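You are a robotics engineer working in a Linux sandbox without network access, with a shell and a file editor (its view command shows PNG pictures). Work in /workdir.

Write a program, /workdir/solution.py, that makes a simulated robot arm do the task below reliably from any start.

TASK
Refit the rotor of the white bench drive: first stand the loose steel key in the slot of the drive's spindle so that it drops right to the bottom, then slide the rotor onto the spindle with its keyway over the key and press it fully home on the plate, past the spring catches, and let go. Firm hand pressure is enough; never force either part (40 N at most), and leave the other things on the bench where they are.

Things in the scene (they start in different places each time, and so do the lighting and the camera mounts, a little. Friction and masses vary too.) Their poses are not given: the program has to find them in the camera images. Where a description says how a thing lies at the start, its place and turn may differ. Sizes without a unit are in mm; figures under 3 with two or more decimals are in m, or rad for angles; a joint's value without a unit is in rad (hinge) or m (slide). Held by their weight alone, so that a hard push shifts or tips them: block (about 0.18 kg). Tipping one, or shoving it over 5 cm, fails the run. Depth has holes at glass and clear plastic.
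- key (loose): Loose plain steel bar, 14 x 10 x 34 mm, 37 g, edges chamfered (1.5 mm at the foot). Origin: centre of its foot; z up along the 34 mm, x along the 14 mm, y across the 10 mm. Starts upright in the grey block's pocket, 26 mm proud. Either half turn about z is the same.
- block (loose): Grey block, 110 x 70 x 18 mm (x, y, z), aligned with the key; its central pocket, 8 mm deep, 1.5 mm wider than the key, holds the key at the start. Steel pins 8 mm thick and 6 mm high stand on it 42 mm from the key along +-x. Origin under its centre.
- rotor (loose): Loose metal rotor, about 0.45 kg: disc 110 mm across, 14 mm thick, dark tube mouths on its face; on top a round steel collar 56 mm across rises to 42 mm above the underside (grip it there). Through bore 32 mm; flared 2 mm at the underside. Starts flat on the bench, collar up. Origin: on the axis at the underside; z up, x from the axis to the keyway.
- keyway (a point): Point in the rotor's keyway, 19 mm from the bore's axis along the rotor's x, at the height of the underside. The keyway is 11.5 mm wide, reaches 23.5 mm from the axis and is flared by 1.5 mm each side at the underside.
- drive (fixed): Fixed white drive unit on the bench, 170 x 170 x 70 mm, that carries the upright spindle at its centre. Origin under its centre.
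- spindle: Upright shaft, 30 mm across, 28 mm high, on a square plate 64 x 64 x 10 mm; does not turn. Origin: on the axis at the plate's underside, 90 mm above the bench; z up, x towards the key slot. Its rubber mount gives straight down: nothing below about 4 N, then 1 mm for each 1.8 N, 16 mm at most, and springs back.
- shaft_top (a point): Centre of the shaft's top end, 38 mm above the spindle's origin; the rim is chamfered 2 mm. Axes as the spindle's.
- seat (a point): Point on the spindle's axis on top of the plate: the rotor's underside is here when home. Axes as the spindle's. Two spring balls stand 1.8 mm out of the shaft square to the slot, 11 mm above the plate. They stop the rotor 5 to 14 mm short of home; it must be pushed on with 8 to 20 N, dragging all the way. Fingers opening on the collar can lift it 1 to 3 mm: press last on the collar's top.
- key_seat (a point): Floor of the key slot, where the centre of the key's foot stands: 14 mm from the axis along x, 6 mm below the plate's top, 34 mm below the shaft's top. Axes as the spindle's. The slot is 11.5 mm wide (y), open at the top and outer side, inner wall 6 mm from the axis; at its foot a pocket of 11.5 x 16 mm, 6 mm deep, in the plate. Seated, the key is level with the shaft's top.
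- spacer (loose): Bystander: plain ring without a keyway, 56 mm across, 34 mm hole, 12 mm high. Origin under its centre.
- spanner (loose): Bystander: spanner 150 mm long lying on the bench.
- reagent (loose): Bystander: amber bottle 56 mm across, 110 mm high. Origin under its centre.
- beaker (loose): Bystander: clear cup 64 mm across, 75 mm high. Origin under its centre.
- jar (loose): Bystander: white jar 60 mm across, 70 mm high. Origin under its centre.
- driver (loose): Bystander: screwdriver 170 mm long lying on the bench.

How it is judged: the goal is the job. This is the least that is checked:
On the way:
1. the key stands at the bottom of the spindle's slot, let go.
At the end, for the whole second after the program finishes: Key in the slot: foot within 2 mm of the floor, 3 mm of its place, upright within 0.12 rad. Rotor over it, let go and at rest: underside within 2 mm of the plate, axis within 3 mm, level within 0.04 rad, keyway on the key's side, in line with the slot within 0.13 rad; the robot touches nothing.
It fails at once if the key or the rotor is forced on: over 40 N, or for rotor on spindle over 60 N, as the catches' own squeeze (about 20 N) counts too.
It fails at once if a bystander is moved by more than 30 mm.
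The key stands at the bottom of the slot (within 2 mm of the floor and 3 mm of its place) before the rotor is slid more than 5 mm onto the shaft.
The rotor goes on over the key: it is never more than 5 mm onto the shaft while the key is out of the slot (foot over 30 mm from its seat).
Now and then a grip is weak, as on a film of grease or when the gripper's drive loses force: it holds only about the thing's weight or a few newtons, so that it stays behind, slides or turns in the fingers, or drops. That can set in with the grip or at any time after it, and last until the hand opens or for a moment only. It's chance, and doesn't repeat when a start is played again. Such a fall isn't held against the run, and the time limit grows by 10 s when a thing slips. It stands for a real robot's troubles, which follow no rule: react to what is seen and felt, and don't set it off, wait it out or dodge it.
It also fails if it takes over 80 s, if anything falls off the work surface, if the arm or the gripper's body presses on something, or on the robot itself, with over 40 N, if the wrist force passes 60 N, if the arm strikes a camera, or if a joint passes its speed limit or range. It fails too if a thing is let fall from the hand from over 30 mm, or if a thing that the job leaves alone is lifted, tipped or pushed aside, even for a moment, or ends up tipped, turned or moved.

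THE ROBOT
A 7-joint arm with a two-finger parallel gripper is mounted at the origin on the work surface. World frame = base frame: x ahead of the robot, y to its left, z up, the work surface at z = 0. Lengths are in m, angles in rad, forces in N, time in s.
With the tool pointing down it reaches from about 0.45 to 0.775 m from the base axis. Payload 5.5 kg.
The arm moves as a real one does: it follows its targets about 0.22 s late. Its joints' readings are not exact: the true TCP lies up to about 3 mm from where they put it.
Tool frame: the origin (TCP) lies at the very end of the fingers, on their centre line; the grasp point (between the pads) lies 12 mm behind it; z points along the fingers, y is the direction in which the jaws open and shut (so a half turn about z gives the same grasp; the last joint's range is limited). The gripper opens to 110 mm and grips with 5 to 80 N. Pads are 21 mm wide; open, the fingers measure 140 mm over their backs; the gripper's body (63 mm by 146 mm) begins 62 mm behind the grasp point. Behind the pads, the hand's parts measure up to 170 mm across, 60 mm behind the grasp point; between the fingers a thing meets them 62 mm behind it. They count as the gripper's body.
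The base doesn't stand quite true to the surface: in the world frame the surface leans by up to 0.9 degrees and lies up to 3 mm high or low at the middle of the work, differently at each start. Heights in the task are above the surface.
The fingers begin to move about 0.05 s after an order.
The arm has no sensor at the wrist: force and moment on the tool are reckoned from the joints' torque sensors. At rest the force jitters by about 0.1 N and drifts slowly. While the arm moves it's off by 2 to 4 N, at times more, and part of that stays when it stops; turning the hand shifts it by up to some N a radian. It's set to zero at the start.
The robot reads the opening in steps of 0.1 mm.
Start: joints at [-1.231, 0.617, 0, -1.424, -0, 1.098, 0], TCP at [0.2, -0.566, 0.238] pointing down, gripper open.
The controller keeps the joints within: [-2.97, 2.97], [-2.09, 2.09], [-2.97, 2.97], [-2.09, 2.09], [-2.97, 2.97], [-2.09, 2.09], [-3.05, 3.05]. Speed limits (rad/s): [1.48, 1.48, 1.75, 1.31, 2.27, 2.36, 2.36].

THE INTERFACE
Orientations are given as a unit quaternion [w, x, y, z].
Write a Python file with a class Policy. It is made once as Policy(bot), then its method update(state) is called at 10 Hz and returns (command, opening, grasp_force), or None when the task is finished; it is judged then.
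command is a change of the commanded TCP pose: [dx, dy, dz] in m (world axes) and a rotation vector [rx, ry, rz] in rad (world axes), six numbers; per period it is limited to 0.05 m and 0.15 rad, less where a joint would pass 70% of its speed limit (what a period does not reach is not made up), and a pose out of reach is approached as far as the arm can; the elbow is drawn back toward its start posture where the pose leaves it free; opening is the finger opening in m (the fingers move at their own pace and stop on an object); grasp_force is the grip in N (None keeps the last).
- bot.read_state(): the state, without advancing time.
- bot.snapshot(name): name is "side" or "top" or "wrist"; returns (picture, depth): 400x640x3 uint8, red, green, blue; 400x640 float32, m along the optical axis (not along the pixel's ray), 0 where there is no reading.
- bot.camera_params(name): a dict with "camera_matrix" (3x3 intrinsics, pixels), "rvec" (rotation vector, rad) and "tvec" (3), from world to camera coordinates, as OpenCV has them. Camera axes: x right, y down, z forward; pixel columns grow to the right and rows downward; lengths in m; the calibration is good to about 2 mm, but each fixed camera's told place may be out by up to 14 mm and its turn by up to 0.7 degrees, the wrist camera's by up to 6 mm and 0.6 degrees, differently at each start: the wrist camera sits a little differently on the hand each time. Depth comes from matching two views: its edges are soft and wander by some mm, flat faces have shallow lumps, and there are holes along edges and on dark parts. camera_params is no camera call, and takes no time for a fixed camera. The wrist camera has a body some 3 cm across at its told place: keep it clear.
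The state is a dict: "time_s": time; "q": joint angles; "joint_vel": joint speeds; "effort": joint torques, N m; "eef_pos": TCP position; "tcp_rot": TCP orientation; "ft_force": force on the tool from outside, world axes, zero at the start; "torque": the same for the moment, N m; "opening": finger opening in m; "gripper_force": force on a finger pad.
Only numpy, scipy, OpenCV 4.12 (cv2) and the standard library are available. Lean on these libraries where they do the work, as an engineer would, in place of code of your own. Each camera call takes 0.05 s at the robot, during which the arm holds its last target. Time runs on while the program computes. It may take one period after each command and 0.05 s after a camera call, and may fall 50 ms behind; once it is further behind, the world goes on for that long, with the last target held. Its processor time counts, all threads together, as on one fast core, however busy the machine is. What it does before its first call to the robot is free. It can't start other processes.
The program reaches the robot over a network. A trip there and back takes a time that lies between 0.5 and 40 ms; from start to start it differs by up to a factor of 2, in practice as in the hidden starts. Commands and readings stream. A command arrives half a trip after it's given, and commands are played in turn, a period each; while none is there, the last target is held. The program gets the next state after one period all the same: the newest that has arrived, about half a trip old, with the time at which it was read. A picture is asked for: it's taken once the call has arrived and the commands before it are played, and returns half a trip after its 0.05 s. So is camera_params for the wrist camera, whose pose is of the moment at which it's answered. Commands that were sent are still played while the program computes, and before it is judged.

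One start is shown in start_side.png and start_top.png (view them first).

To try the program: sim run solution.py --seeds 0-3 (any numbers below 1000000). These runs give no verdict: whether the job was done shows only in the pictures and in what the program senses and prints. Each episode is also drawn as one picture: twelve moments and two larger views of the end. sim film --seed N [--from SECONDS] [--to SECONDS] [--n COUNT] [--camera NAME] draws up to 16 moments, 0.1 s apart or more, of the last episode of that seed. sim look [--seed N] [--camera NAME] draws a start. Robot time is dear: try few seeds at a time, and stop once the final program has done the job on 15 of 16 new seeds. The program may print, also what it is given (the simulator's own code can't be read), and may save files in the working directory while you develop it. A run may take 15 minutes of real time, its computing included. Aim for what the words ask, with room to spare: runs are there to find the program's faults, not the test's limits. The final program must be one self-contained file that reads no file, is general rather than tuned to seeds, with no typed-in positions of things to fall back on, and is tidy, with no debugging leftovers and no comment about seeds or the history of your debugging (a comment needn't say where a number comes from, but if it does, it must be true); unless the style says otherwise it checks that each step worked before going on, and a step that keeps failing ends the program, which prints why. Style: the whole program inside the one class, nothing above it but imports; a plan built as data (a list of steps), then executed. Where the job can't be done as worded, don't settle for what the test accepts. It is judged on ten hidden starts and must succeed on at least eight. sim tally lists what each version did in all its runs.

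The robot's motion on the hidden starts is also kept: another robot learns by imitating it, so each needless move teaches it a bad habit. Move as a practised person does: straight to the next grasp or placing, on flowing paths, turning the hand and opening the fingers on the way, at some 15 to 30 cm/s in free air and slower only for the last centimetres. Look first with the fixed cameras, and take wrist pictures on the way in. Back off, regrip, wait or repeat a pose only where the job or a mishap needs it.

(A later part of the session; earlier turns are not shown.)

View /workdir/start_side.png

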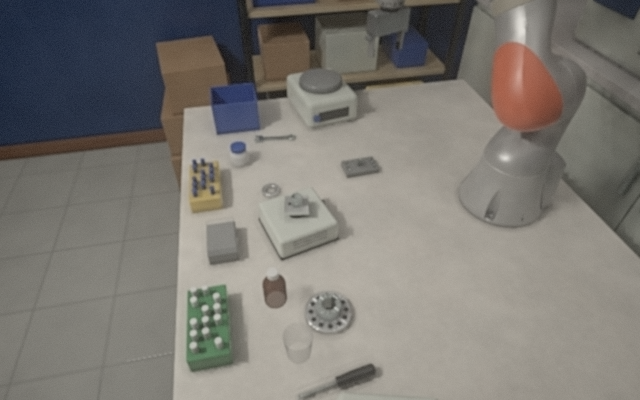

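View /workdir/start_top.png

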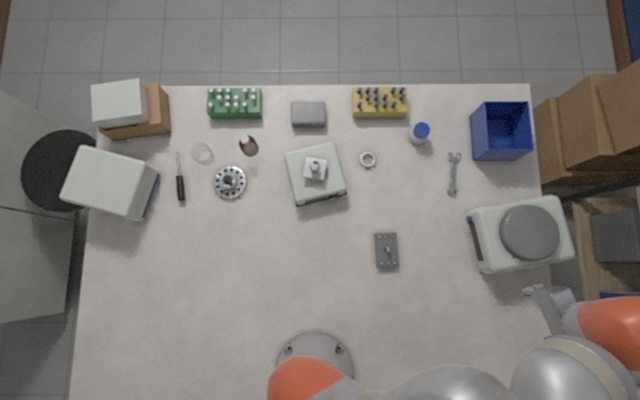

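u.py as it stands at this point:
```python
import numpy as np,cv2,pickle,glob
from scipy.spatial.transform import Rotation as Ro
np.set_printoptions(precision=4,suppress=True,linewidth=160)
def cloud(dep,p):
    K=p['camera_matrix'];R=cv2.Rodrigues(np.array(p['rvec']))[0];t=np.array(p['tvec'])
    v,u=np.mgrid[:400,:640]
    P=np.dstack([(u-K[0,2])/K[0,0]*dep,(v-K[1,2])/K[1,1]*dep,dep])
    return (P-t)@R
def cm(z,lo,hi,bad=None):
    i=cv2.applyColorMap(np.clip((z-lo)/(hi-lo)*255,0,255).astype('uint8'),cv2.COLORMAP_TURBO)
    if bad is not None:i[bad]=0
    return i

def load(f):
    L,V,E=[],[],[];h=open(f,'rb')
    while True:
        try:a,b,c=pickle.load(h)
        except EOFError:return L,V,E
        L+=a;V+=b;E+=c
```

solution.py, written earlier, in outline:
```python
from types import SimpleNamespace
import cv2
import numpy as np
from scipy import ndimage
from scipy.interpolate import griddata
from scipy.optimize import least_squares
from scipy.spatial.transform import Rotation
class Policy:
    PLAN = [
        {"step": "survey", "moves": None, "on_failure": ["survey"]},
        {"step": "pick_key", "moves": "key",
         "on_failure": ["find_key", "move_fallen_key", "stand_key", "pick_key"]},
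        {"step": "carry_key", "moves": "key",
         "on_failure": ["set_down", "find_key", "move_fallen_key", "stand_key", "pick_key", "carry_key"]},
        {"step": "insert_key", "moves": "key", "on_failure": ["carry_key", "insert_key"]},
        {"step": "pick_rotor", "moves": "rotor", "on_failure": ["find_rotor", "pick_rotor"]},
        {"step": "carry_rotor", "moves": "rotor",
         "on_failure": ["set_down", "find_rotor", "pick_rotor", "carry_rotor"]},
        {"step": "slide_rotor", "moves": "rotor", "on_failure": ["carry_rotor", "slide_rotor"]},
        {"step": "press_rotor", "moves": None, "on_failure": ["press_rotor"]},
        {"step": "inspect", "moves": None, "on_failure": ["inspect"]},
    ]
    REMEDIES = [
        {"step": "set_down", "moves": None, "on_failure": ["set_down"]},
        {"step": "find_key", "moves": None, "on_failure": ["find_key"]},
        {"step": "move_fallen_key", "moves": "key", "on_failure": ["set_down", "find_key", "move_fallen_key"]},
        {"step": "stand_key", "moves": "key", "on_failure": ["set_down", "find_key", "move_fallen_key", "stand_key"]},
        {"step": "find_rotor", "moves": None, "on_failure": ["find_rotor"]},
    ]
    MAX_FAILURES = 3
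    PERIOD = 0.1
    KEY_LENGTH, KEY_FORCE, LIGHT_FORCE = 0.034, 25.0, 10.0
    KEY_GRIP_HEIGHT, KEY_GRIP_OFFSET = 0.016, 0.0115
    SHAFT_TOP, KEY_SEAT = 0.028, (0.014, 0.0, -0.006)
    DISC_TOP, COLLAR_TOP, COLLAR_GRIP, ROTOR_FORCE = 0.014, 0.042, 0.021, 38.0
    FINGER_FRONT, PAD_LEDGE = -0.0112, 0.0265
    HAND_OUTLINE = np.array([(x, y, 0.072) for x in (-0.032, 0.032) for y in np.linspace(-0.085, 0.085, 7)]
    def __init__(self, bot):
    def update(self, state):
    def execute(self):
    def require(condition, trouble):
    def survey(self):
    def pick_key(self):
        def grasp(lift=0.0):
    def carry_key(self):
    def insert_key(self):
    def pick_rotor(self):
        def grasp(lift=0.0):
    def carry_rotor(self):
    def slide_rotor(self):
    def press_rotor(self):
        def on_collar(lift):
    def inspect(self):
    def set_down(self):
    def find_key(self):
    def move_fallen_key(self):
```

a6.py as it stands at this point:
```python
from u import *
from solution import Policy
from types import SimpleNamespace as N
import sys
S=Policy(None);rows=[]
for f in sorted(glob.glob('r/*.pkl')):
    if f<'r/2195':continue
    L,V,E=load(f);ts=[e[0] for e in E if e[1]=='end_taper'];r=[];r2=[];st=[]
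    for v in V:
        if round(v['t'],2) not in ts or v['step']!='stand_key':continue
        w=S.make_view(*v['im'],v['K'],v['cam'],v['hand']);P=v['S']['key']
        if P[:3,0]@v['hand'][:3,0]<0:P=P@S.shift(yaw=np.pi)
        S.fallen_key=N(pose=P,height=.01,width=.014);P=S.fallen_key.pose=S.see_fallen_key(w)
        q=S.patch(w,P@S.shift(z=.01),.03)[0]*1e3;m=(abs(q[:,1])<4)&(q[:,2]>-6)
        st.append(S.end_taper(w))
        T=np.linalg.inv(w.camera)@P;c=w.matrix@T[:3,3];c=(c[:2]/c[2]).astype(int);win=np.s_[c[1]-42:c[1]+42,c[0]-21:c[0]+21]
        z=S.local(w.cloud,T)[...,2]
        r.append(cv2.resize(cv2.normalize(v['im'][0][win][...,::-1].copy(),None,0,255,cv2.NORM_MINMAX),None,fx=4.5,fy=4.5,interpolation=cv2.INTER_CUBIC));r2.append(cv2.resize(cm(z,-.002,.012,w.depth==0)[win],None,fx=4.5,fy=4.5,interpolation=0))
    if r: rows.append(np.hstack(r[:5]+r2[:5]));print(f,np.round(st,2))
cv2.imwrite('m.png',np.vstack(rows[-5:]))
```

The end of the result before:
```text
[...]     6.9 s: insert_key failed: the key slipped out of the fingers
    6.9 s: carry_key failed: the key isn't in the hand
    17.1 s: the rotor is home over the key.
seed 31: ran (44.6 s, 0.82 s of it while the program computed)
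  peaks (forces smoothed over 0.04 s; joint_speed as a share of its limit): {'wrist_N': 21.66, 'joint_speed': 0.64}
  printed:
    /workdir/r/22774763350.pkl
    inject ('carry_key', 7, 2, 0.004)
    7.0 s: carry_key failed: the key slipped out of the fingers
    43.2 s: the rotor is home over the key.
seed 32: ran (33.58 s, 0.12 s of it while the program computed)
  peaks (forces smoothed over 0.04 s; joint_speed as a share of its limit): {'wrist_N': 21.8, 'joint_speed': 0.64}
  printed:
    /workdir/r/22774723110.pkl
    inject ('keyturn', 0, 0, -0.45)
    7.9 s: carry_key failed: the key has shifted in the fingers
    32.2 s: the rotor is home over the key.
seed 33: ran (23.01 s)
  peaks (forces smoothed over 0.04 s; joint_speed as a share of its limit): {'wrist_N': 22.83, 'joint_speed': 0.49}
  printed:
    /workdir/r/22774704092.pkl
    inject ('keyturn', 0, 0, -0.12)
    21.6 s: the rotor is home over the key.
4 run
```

```bash
cd /workdir; sed -i "s/v\['step'\]!='stand_key'/v['step']!='stand_key'/" a6.py; sed -i 's/rows.append(np.hstack(r\[:5\]+r2\[:5\]))/rows.append(np.hstack(r[:4]+r2[:4]))/' a6.py; python3 a6.py; cat > a10.py <<'E'
from u import *
from solution import Policy
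from types import SimpleNamespace as N
S=Policy(None);out=[]
body=np.array([(x,y,.072) for x in(-.032,0,.032) for y in np.linspace(-.085,.085,15)]+[(-.1,y,.12) for y in(-.025,.005)])
for f in sorted(glob.glob('d/t*.pkl')):
    d,K,C=pickle.load(open(f,'rb'));v=S.make_view(np.zeros((400,640,3),'u1'),d,K,C);T=S.find_things(v);S.block,S.spindle,S.rotor=T['block'],T['spindle'],T['rotor'];S.HAND_OUTLINE=body
    key=S.block@S.shift(z=.01);g=S.facing(key)@S.shift(x=-.0115,z=.016);grid=S.spread(S.map,.005)
    def run(goal,hang=0):
        S.path=np.zeros((0,6));S.travel(goal,hang);c=min(S.clearance(grid,S.pose_at(p)) for p in S.path);S.target=S.path[-1];S.path=np.zeros((0,6));return c
    S.target=S.coordinates(S.frame((.2,-.566,.238),yaw=1.91));a=run(g@S.shift(z=.032));b=S.clearance(grid,g)
    S.target=S.coordinates(g);c=run(S.spindle@S.shift(x=.025,z=.072,yaw=np.pi),.016)
    y=S.rotor_grasp_yaw();G=S.shift(*S.rotor[:3,3]+[0,0,.021],yaw=y);e=run(G@S.shift(z=.04));h=S.clearance(grid,G)
    out.append([a,b,c,e,h,*S.block[:2,3],*S.rotor[:2,3]])
out=np.array(out);print(out[np.argsort(out[:,:5].min(1))][:10].round(3))
E
python3 a10.py
```

View /workdir/m.png

```text
r/21959659749.pkl [-0.05 -0.07 -0.07 -0.06 -0.08]
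r/21959777053.pkl [0.07 0.04 0.05 0.08 0.11]
r/22265955829.pkl [0.03 0.03 0.07 0.06]
r/22774763350.pkl [0.05 0.07 0.08 0.06]
[[ 0.06   0.028  0.031  0.095  0.055  0.522  0.206  0.5   -0.196]
 [ 0.102  0.066  0.069  0.069  0.029  0.386 -0.185  0.631  0.32 ]
 [ 0.063  0.032  0.034  0.089  0.049  0.521 -0.253  0.493  0.406]
 [ 0.105  0.077  0.08   0.072  0.032  0.564 -0.293  0.626  0.224]
 [ 0.068  0.036  0.038  0.094  0.054  0.593  0.302  0.521 -0.216]
 [ 0.068  0.036  0.039  0.093  0.053  0.58   0.275  0.411 -0.384]
 [ 0.094  0.062  0.065  0.089  0.049  0.485 -0.224  0.376  0.294]
 [ 0.089  0.068  0.071  0.09   0.05   0.48  -0.395  0.464  0.304]
 [ 0.1    0.068  0.07   0.09   0.05   0.53   0.426  0.448 -0.255]
 [ 0.098  0.066  0.069  0.09   0.05   0.584 -0.266  0.591  0.347]]
```

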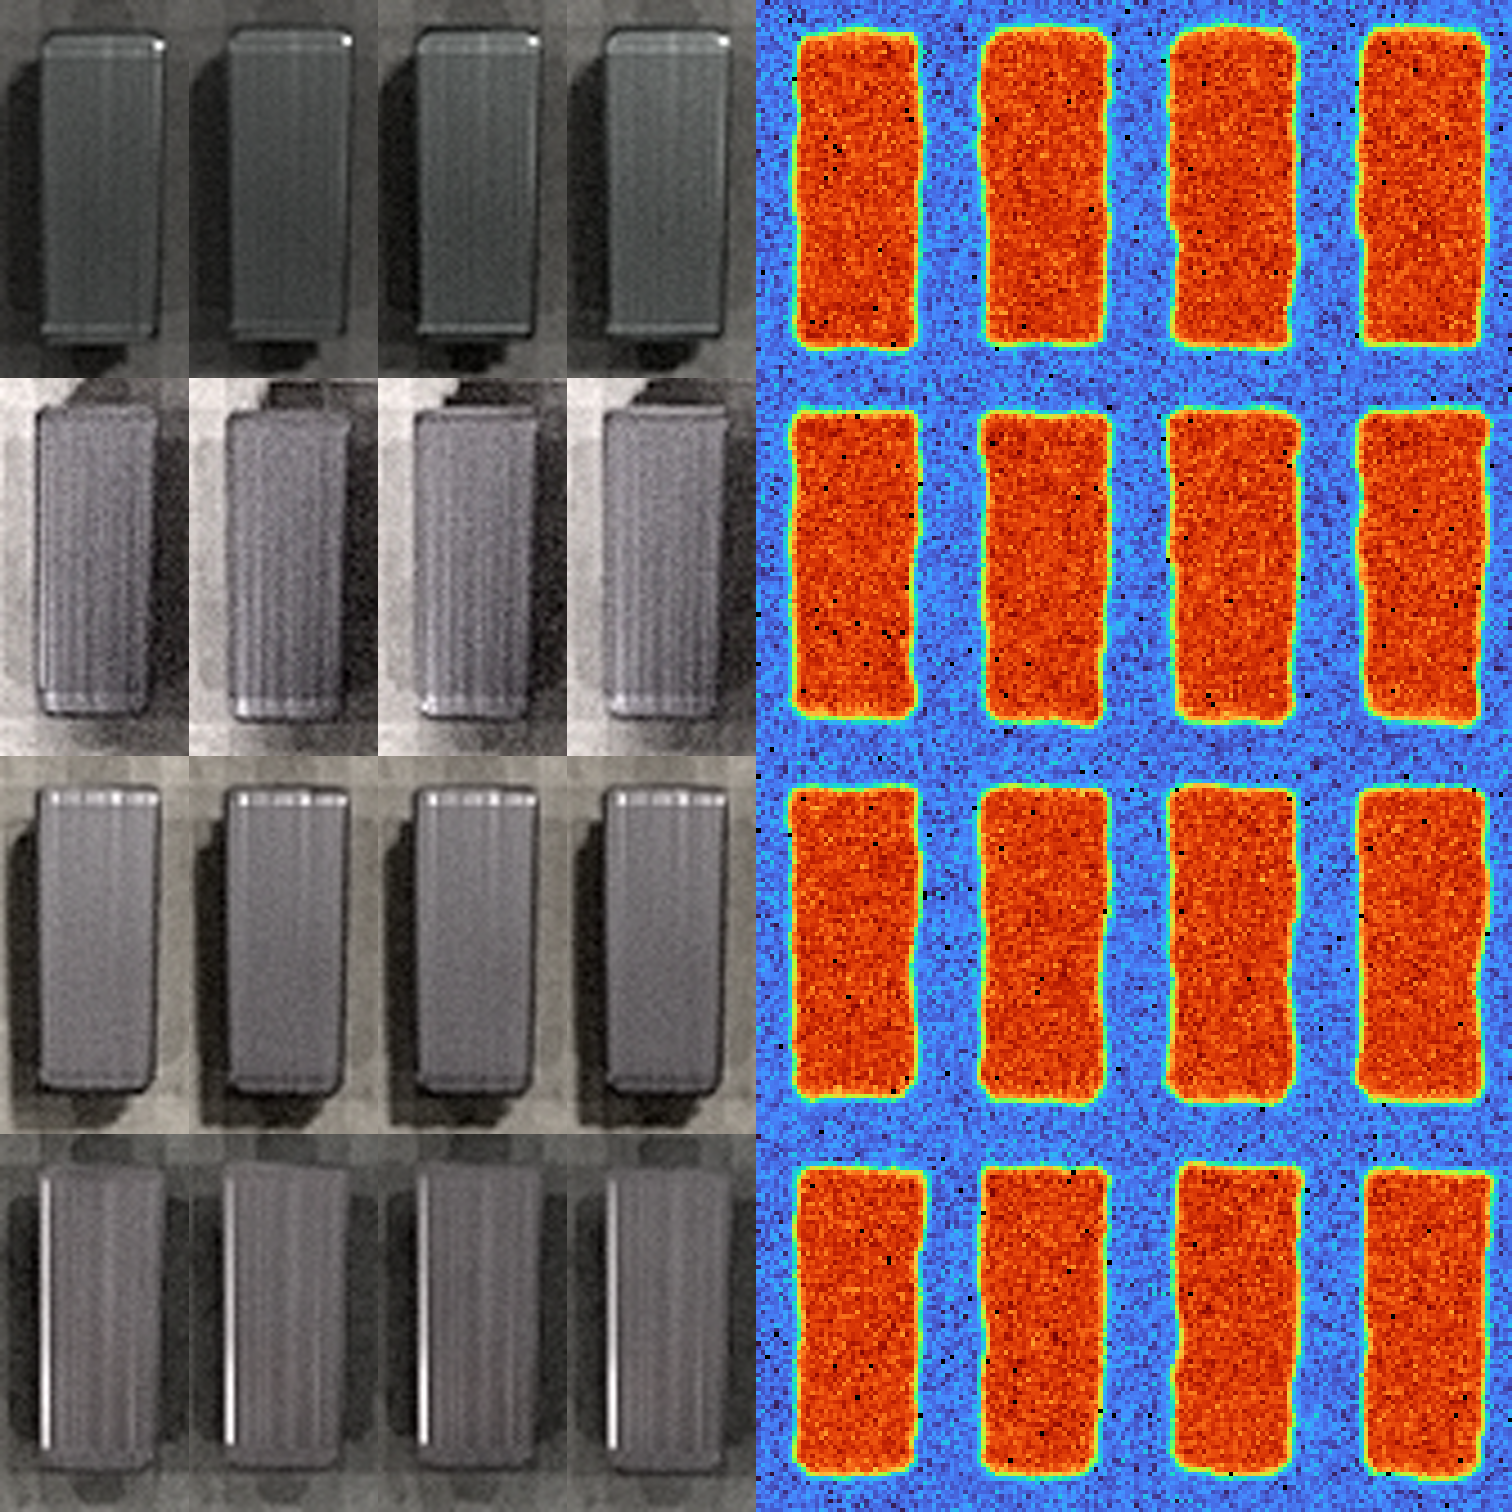

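```bash
cd /workdir; awk 'length>120' solution.py; sim run solution.py --seeds 1000-1007; sim run solution.py --seeds 1008-1015; sim tally | tail -8
```

```text
seed 1000: ran (21.59 s)
  peaks (forces smoothed over 0.04 s; joint_speed as a share of its limit): {'wrist_N': 24.58, 'joint_speed': 0.51}
  printed:
    20.2 s: the rotor is home over the key.
seed 1001: ran (20.91 s)
  peaks (forces smoothed over 0.04 s; joint_speed as a share of its limit): {'wrist_N': 23.62, 'joint_speed': 0.43}
  printed:
    19.5 s: the rotor is home over the key.
seed 1002: ran (20.49 s)
  peaks (forces smoothed over 0.04 s; joint_speed as a share of its limit): {'wrist_N': 23.01, 'joint_speed': 0.52}
  printed:
    19.1 s: the rotor is home over the key.
seed 1003: ran (19.31 s)
  peaks (forces smoothed over 0.04 s; joint_speed as a share of its limit): {'wrist_N': 23.11, 'joint_speed': 0.46}
  printed:
    17.9 s: the rotor is home over the key.
seed 1004: ran (22.29 s)
  peaks (forces smoothed over 0.04 s; joint_speed as a share of its limit): {'wrist_N': 22.92, 'joint_speed': 0.33}
  printed:
    20.9 s: the rotor is home over the key.
seed 1005: ran (20.18 s)
  peaks (forces smoothed over 0.04 s; joint_speed as a share of its limit): {'wrist_N': 23.75, 'joint_speed': 0.5}
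  printed:
    18.8 s: the rotor is home over the key.
seed 1006: ran (22.28 s)
  peaks (forces smoothed over 0.04 s; joint_speed as a share of its limit): {'wrist_N': 23.63, 'joint_speed': 0.33}
  printed:
    20.9 s: the rotor is home over the key.
seed 1007: ran (21.48 s)
  peaks (forces smoothed over 0.04 s; joint_speed as a share of its limit): {'wrist_N': 22.97, 'joint_speed': 0.32}
  printed:
    20.1 s: the rotor is home over the key.
seed 1000 drawn, picture: /workdir/pics/film_105_1000.png
seed 1001 drawn, picture: /workdir/pics/film_105_1001.png
seed 1002 drawn, picture: /workdir/pics/film_105_1002.png
seed 1003 drawn, picture: /workdir/pics/film_105_1003.png
seed 1004 drawn, picture: /workdir/pics/film_105_1004.png
seed 1005 drawn, picture: /workdir/pics/film_105_1005.png
seed 1006 drawn, picture: /workdir/pics/film_105_1006.png
seed 1007 drawn, picture: /workdir/pics/film_105_1007.png
8 run
seed 1008: ran (19.5 s)
  peaks (forces smoothed over 0.04 s; joint_speed as a share of its limit): {'wrist_N': 22.34, 'joint_speed': 0.36}
  printed:
    18.1 s: the rotor is home over the key.
seed 1009: ran (19.37 s)
  peaks (forces smoothed over 0.04 s; joint_speed as a share of its limit): {'wrist_N': 22.27, 'joint_speed': 0.39}
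  printed:
    18.0 s: the rotor is home over the key.
seed 1010: ran (21.59 s)
  peaks (forces smoothed over 0.04 s; joint_speed as a share of its limit): {'wrist_N': 24.15, 'joint_speed': 0.32}
  printed:
    20.2 s: the rotor is home over the key.
seed 1011: ran (21.48 s)
  peaks (forces smoothed over 0.04 s; joint_speed as a share of its limit): {'wrist_N': 23.53, 'joint_speed': 0.32}
  printed:
    20.1 s: the rotor is home over the key.
seed 1012: ran (22.39 s)
  peaks (forces smoothed over 0.04 s; joint_speed as a share of its limit): {'wrist_N': 24.28, 'joint_speed': 0.49}
  printed:
    21.0 s: the rotor is home over the key.
seed 1013: ran (19.57 s)
  peaks (forces smoothed over 0.04 s; joint_speed as a share of its limit): {'wrist_N': 23.73, 'joint_speed': 0.36}
  printed:
    18.2 s: the rotor is home over the key.
seed 1014: ran (20.28 s)
  peaks (forces smoothed over 0.04 s; joint_speed as a share of its limit): {'wrist_N': 22.31, 'joint_speed': 0.52}
  printed:
    18.9 s: the rotor is home over the key.
seed 1015: ran (21.9 s)
  peaks (forces smoothed over 0.04 s; joint_speed as a share of its limit): {'wrist_N': 22.15, 'joint_speed': 0.51}
  printed:
    20.5 s: the rotor is home over the key.
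seed 1008 drawn, picture: /workdir/pics/film_113_1008.png
seed 1009 drawn, picture: /workdir/pics/film_113_1009.png
seed 1010 drawn, picture: /workdir/pics/film_113_1010.png
seed 1011 drawn, picture: /workdir/pics/film_113_1011.png
seed 1012 drawn, picture: /workdir/pics/film_113_1012.png
seed 1013 drawn, picture: /workdir/pics/film_113_1013.png
seed 1014 drawn, picture: /workdir/pics/film_113_1014.png
seed 1015 drawn, picture: /workdir/pics/film_113_1015.png
8 run
version 10, dev.py: 1 runs, on seeds 27; peak wrist force 24 N, highest fall 58 mm, largest shift of a thing to be left alone 0 mm
version 11, dev.py: 1 runs, on seeds 24; peak wrist force 24 N, highest fall 0 mm, largest shift of a thing to be left alone 0 mm
version 12, dev.py: 1 runs, on seeds 26; peak wrist force 91 N, highest fall 127 mm, largest shift of a thing to be left alone 0 mm
version 13, dev.py: 1 runs, on seeds 18; peak wrist force 3 N, highest fall 72 mm, largest shift of a thing to be left alone 1 mm
version 14, dev.py: 8 runs, on seeds 100-107; peak wrist force 25 N, highest fall 0 mm, largest shift of a thing to be left alone 0 mm
version 15, surv.py: 40 runs, on seeds 200-239; peak wrist force 0 N, highest fall 0 mm, largest shift of a thing to be left alone 0 mm
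version 16, dev.py: 4 runs, on seeds 30-33; peak wrist force 25 N, highest fall 62 mm, largest shift of a thing to be left alone 5 mm
version 17, solution.py as it stands: 16 runs, on seeds 1000-1015; peak wrist force 25 N, highest fall 0 mm, largest shift of a thing to be left alone 2 mm
```

```bash
cd /workdir; sim tally; sim tally -h; python3 -c "
import cv2,numpy as np,glob
F=sorted(glob.glob('pics/film_105_*')+glob.glob('pics/film_113_*'),key=lambda f:f[-8:])
T=[]
for f in F:
    t=cv2.resize(cv2.convertScaleAbs(cv2.imread(f)[820:1000,220:400],alpha=1.5),(450,450),interpolation=cv2.INTER_CUBIC);cv2.putText(t,f[-8:-4],(5,25),0,.8,(0,0,255),2);T.append(t)
cv2.imwrite('m.png',np.vstack([np.hstack(T[i:i+4]) for i in range(0,16,4)]))"
```

View /workdir/m.png

```text
versions 1-5: 20 runs
version 6, dev.py: 4 runs, on seeds 14-17; peak wrist force 61 N, highest fall 91 mm, largest shift of a thing to be left alone 0 mm
version 7, dev.py: 8 runs, on seeds 18-25; peak wrist force 24 N, highest fall 29 mm, largest shift of a thing to be left alone 0 mm
version 8, dev.py: 8 runs, on seeds 20-27; peak wrist force 71 N, highest fall 127 mm, largest shift of a thing to be left alone 0 mm
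version 9, dev.py: 1 runs, on seeds 23; peak wrist force 23 N, highest fall 84 mm, largest shift of a thing to be left alone 0 mm
version 10, dev.py: 1 runs, on seeds 27; peak wrist force 24 N, highest fall 58 mm, largest shift of a thing to be left alone 0 mm
version 11, dev.py: 1 runs, on seeds 24; peak wrist force 24 N, highest fall 0 mm, largest shift of a thing to be left alone 0 mm
version 12, dev.py: 1 runs, on seeds 26; peak wrist force 91 N, highest fall 127 mm, largest shift of a thing to be left alone 0 mm
version 13, dev.py: 1 runs, on seeds 18; peak wrist force 3 N, highest fall 72 mm, largest shift of a thing to be left alone 1 mm
version 14, dev.py: 8 runs, on seeds 100-107; peak wrist force 25 N, highest fall 0 mm, largest shift of a thing to be left alone 0 mm
version 15, surv.py: 40 runs, on seeds 200-239; peak wrist force 0 N, highest fall 0 mm, largest shift of a thing to be left alone 0 mm
version 16, dev.py: 4 runs, on seeds 30-33; peak wrist force 25 N, highest fall 62 mm, largest shift of a thing to be left alone 5 mm
version 17, solution.py as it stands: 16 runs, on seeds 1000-1015; peak wrist force 25 N, highest fall 0 mm, largest shift of a thing to be left alone 2 mm
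usage: sim tally [-h] [program]

positional arguments:
  program

options:
  -h, --help  show this help message and exit
```

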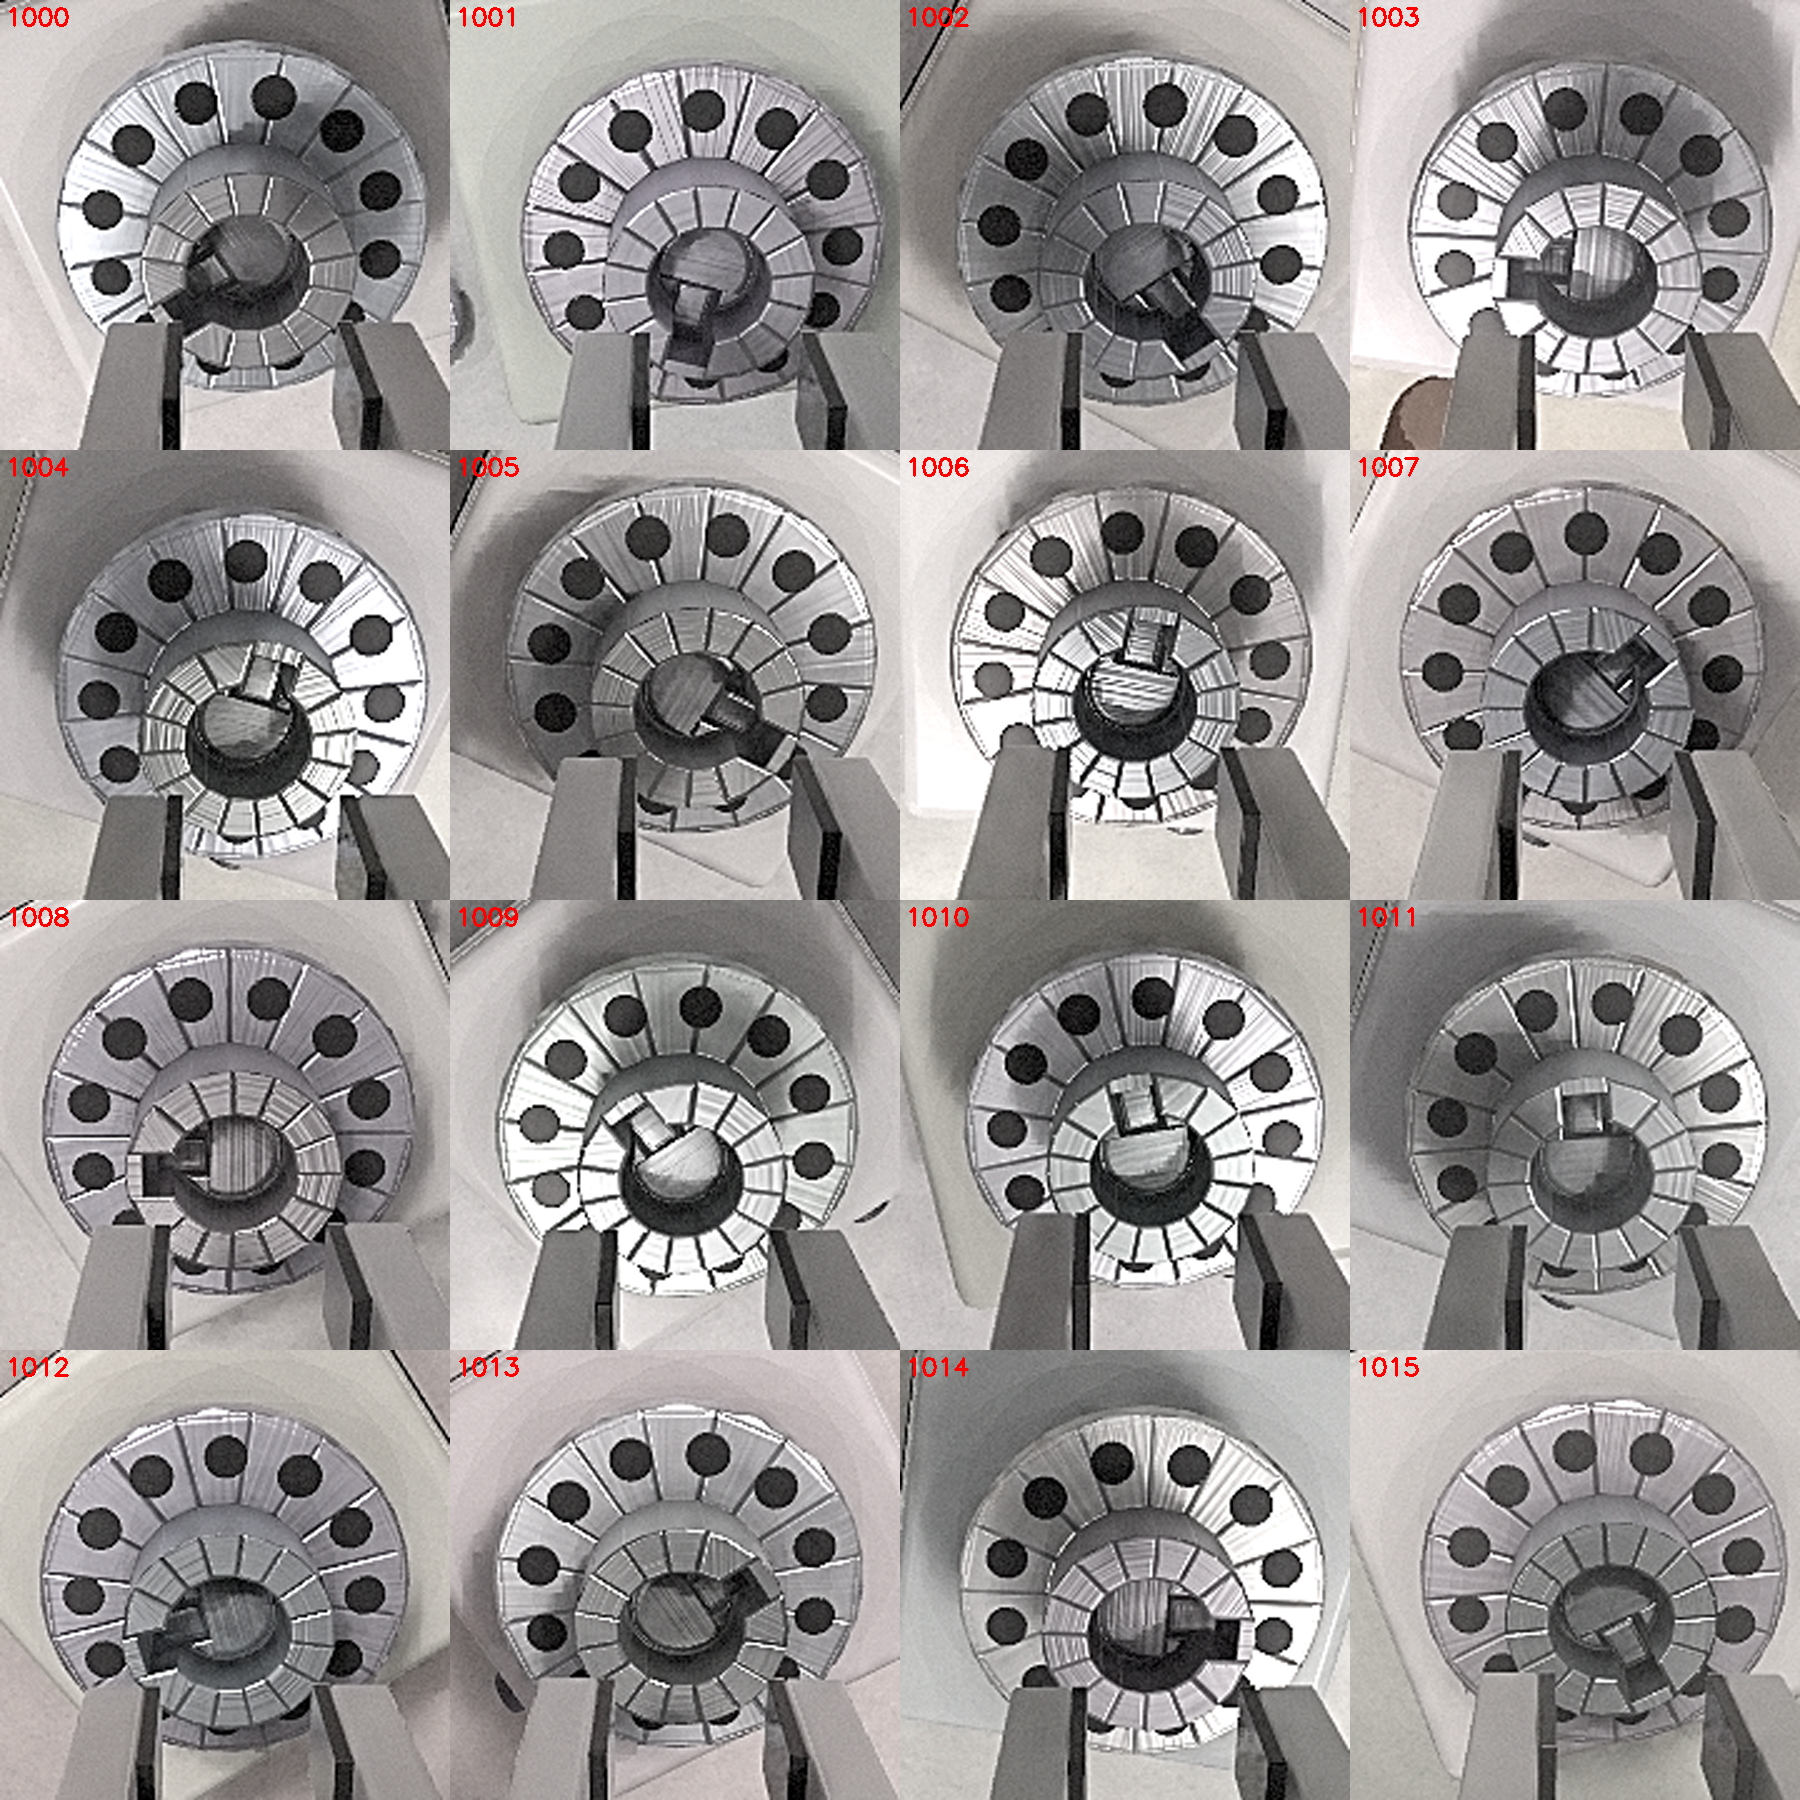

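```bash
cd /workdir; cat > a11.py <<'E'
from u import *
from solution import Policy
S=Policy(None)
for f in sorted(glob.glob('r/*.pkl')):
    if f<'r/2226':continue
    L,V,E=load(f);t=np.array([l['time_s'] for l in L]);p=np.array([l['eef_pos'] for l in L]);vel=np.gradient(p,t,axis=0)
    def at(v): return np.array([np.interp(v['t']+.01,t,vel[:,k]) for k in range(2)])
    C=[v for v in V if v['step']=='carry_key'][:2];P=[v for v in V if v['step']=='pick_key'][:2];o=f+' '
    W=lambda v:S.make_view(*v['im'],v['K'],v['cam'],v['hand'])
    if len(C)==2:
        S.spindle=C[1]['S']['spindle'];a,b=S.see_spindle(W(C[0])),S.see_spindle(W(C[1]));u=at(C[0])-at(C[1])
        if a is not None and b is not None:o+='dt %.1f ms (v %.0f) '%((a-b)[:2,3]@u/(u@u)*1e3,np.linalg.norm(u)*1e3)
    S.key=P[1]['S']['key'];S.spindle=P[1]['S']['spindle'];S.block=S.key@S.shift(z=-.01);k=S.see_key(W(P[1]));b=S.see_block(W(P[1]))
    if k is not None and b is not None:o+='key-in-block %s vy %.0f'%((S.local(k[:3,3],b)*1e3).round(1),at(P[1])@k[:2,1]*1e3)
    print(o)
E
python3 a11.py
```

```text
r/22265828926.pkl dt -1.2 ms (v 228) key-in-block [ 0.7 -0.2  9.7] vy 52
r/22265867024.pkl dt -0.4 ms (v 223) key-in-block [ 0.5 -0.1  9.8] vy 59
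r/22265937798.pkl dt -0.5 ms (v 232) key-in-block [ 0.1 -0.1  9.6] vy 72
r/22265955829.pkl dt -0.6 ms (v 236) key-in-block [ 0.1 -0.2  9.8] vy 63
r/22291250783.pkl dt 10.0 ms (v 171) key-in-block [-0.6 -0.1  9.6] vy -69
r/22291651115.pkl dt -0.1 ms (v 214) key-in-block [0.6 0.2 9.6] vy 35
r/22293321869.pkl key-in-block [-0.2 -0.5  9.7] vy -56
r/22315383766.pkl dt 1.7 ms (v 245) key-in-block [ 0.7 -0.   9.7] vy 59
r/22401877842.pkl dt -0.5 ms (v 232) key-in-block [ 0.1 -0.1  9.6] vy 72
r/22434808161.pkl dt 1.7 ms (v 245) key-in-block [ 0.7 -0.   9.7] vy 59
r/22474266035.pkl dt 10.0 ms (v 171) key-in-block [-0.6 -0.1  9.6] vy -69
r/22502573291.pkl key-in-block [-0.2 -0.5  9.7] vy -56
r/22521659410.pkl dt -2.2 ms (v 202) key-in-block [-1.  -0.   9.7] vy -57
r/22608490967.pkl dt 0.6 ms (v 240) key-in-block [0.3 0.2 9.7] vy 75
r/22608520312.pkl dt 0.3 ms (v 220) key-in-block [0.3 0.3 9.7] vy 69
r/22608805652.pkl dt 11.8 ms (v 245) key-in-block [-0.2 -0.3  9.8] vy -26
r/22608823867.pkl dt 1.7 ms (v 209) key-in-block [-0.5 -0.1  9.7] vy -56
r/22637929215.pkl dt -2.2 ms (v 241) key-in-block [0.5 0.4 9.7] vy 77
r/22639600974.pkl dt 10.3 ms (v 237) key-in-block [0.8 0.2 9.7] vy 11
r/22640140638.pkl dt 0.3 ms (v 232) key-in-block [-0.6 -0.   9.6] vy -35
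r/22642207913.pkl dt -2.0 ms (v 225) key-in-block [0.6 0.3 9.7] vy 56
r/22774641185.pkl dt 0.7 ms (v 207) key-in-block [ 0.8 -0.2  9.6] vy 45
r/22774704092.pkl dt -1.6 ms (v 204) key-in-block [0.4 0.6 9.5] vy 89
r/22774723110.pkl dt 9.3 ms (v 208) key-in-block [0.2 0.2 9.6] vy 21
r/22774763350.pkl dt 0.2 ms (v 246) key-in-block [-0.6 -0.2  9.7] vy -21
```

```bash
cd /workdir; mkdir -p scratch; for f in *; do case $f in solution.py|start_*.png|pics|scratch) ;; *) mv $f scratch/;; esac; done; ls; sim tally | tail -1
```

```text
pics
scratch
solution.py
start_side.png
start_top.png
version 17, solution.py as it stands: 16 runs, on seeds 1000-1015; peak wrist force 25 N, highest fall 0 mm, largest shift of a thing to be left alone 2 mm
```

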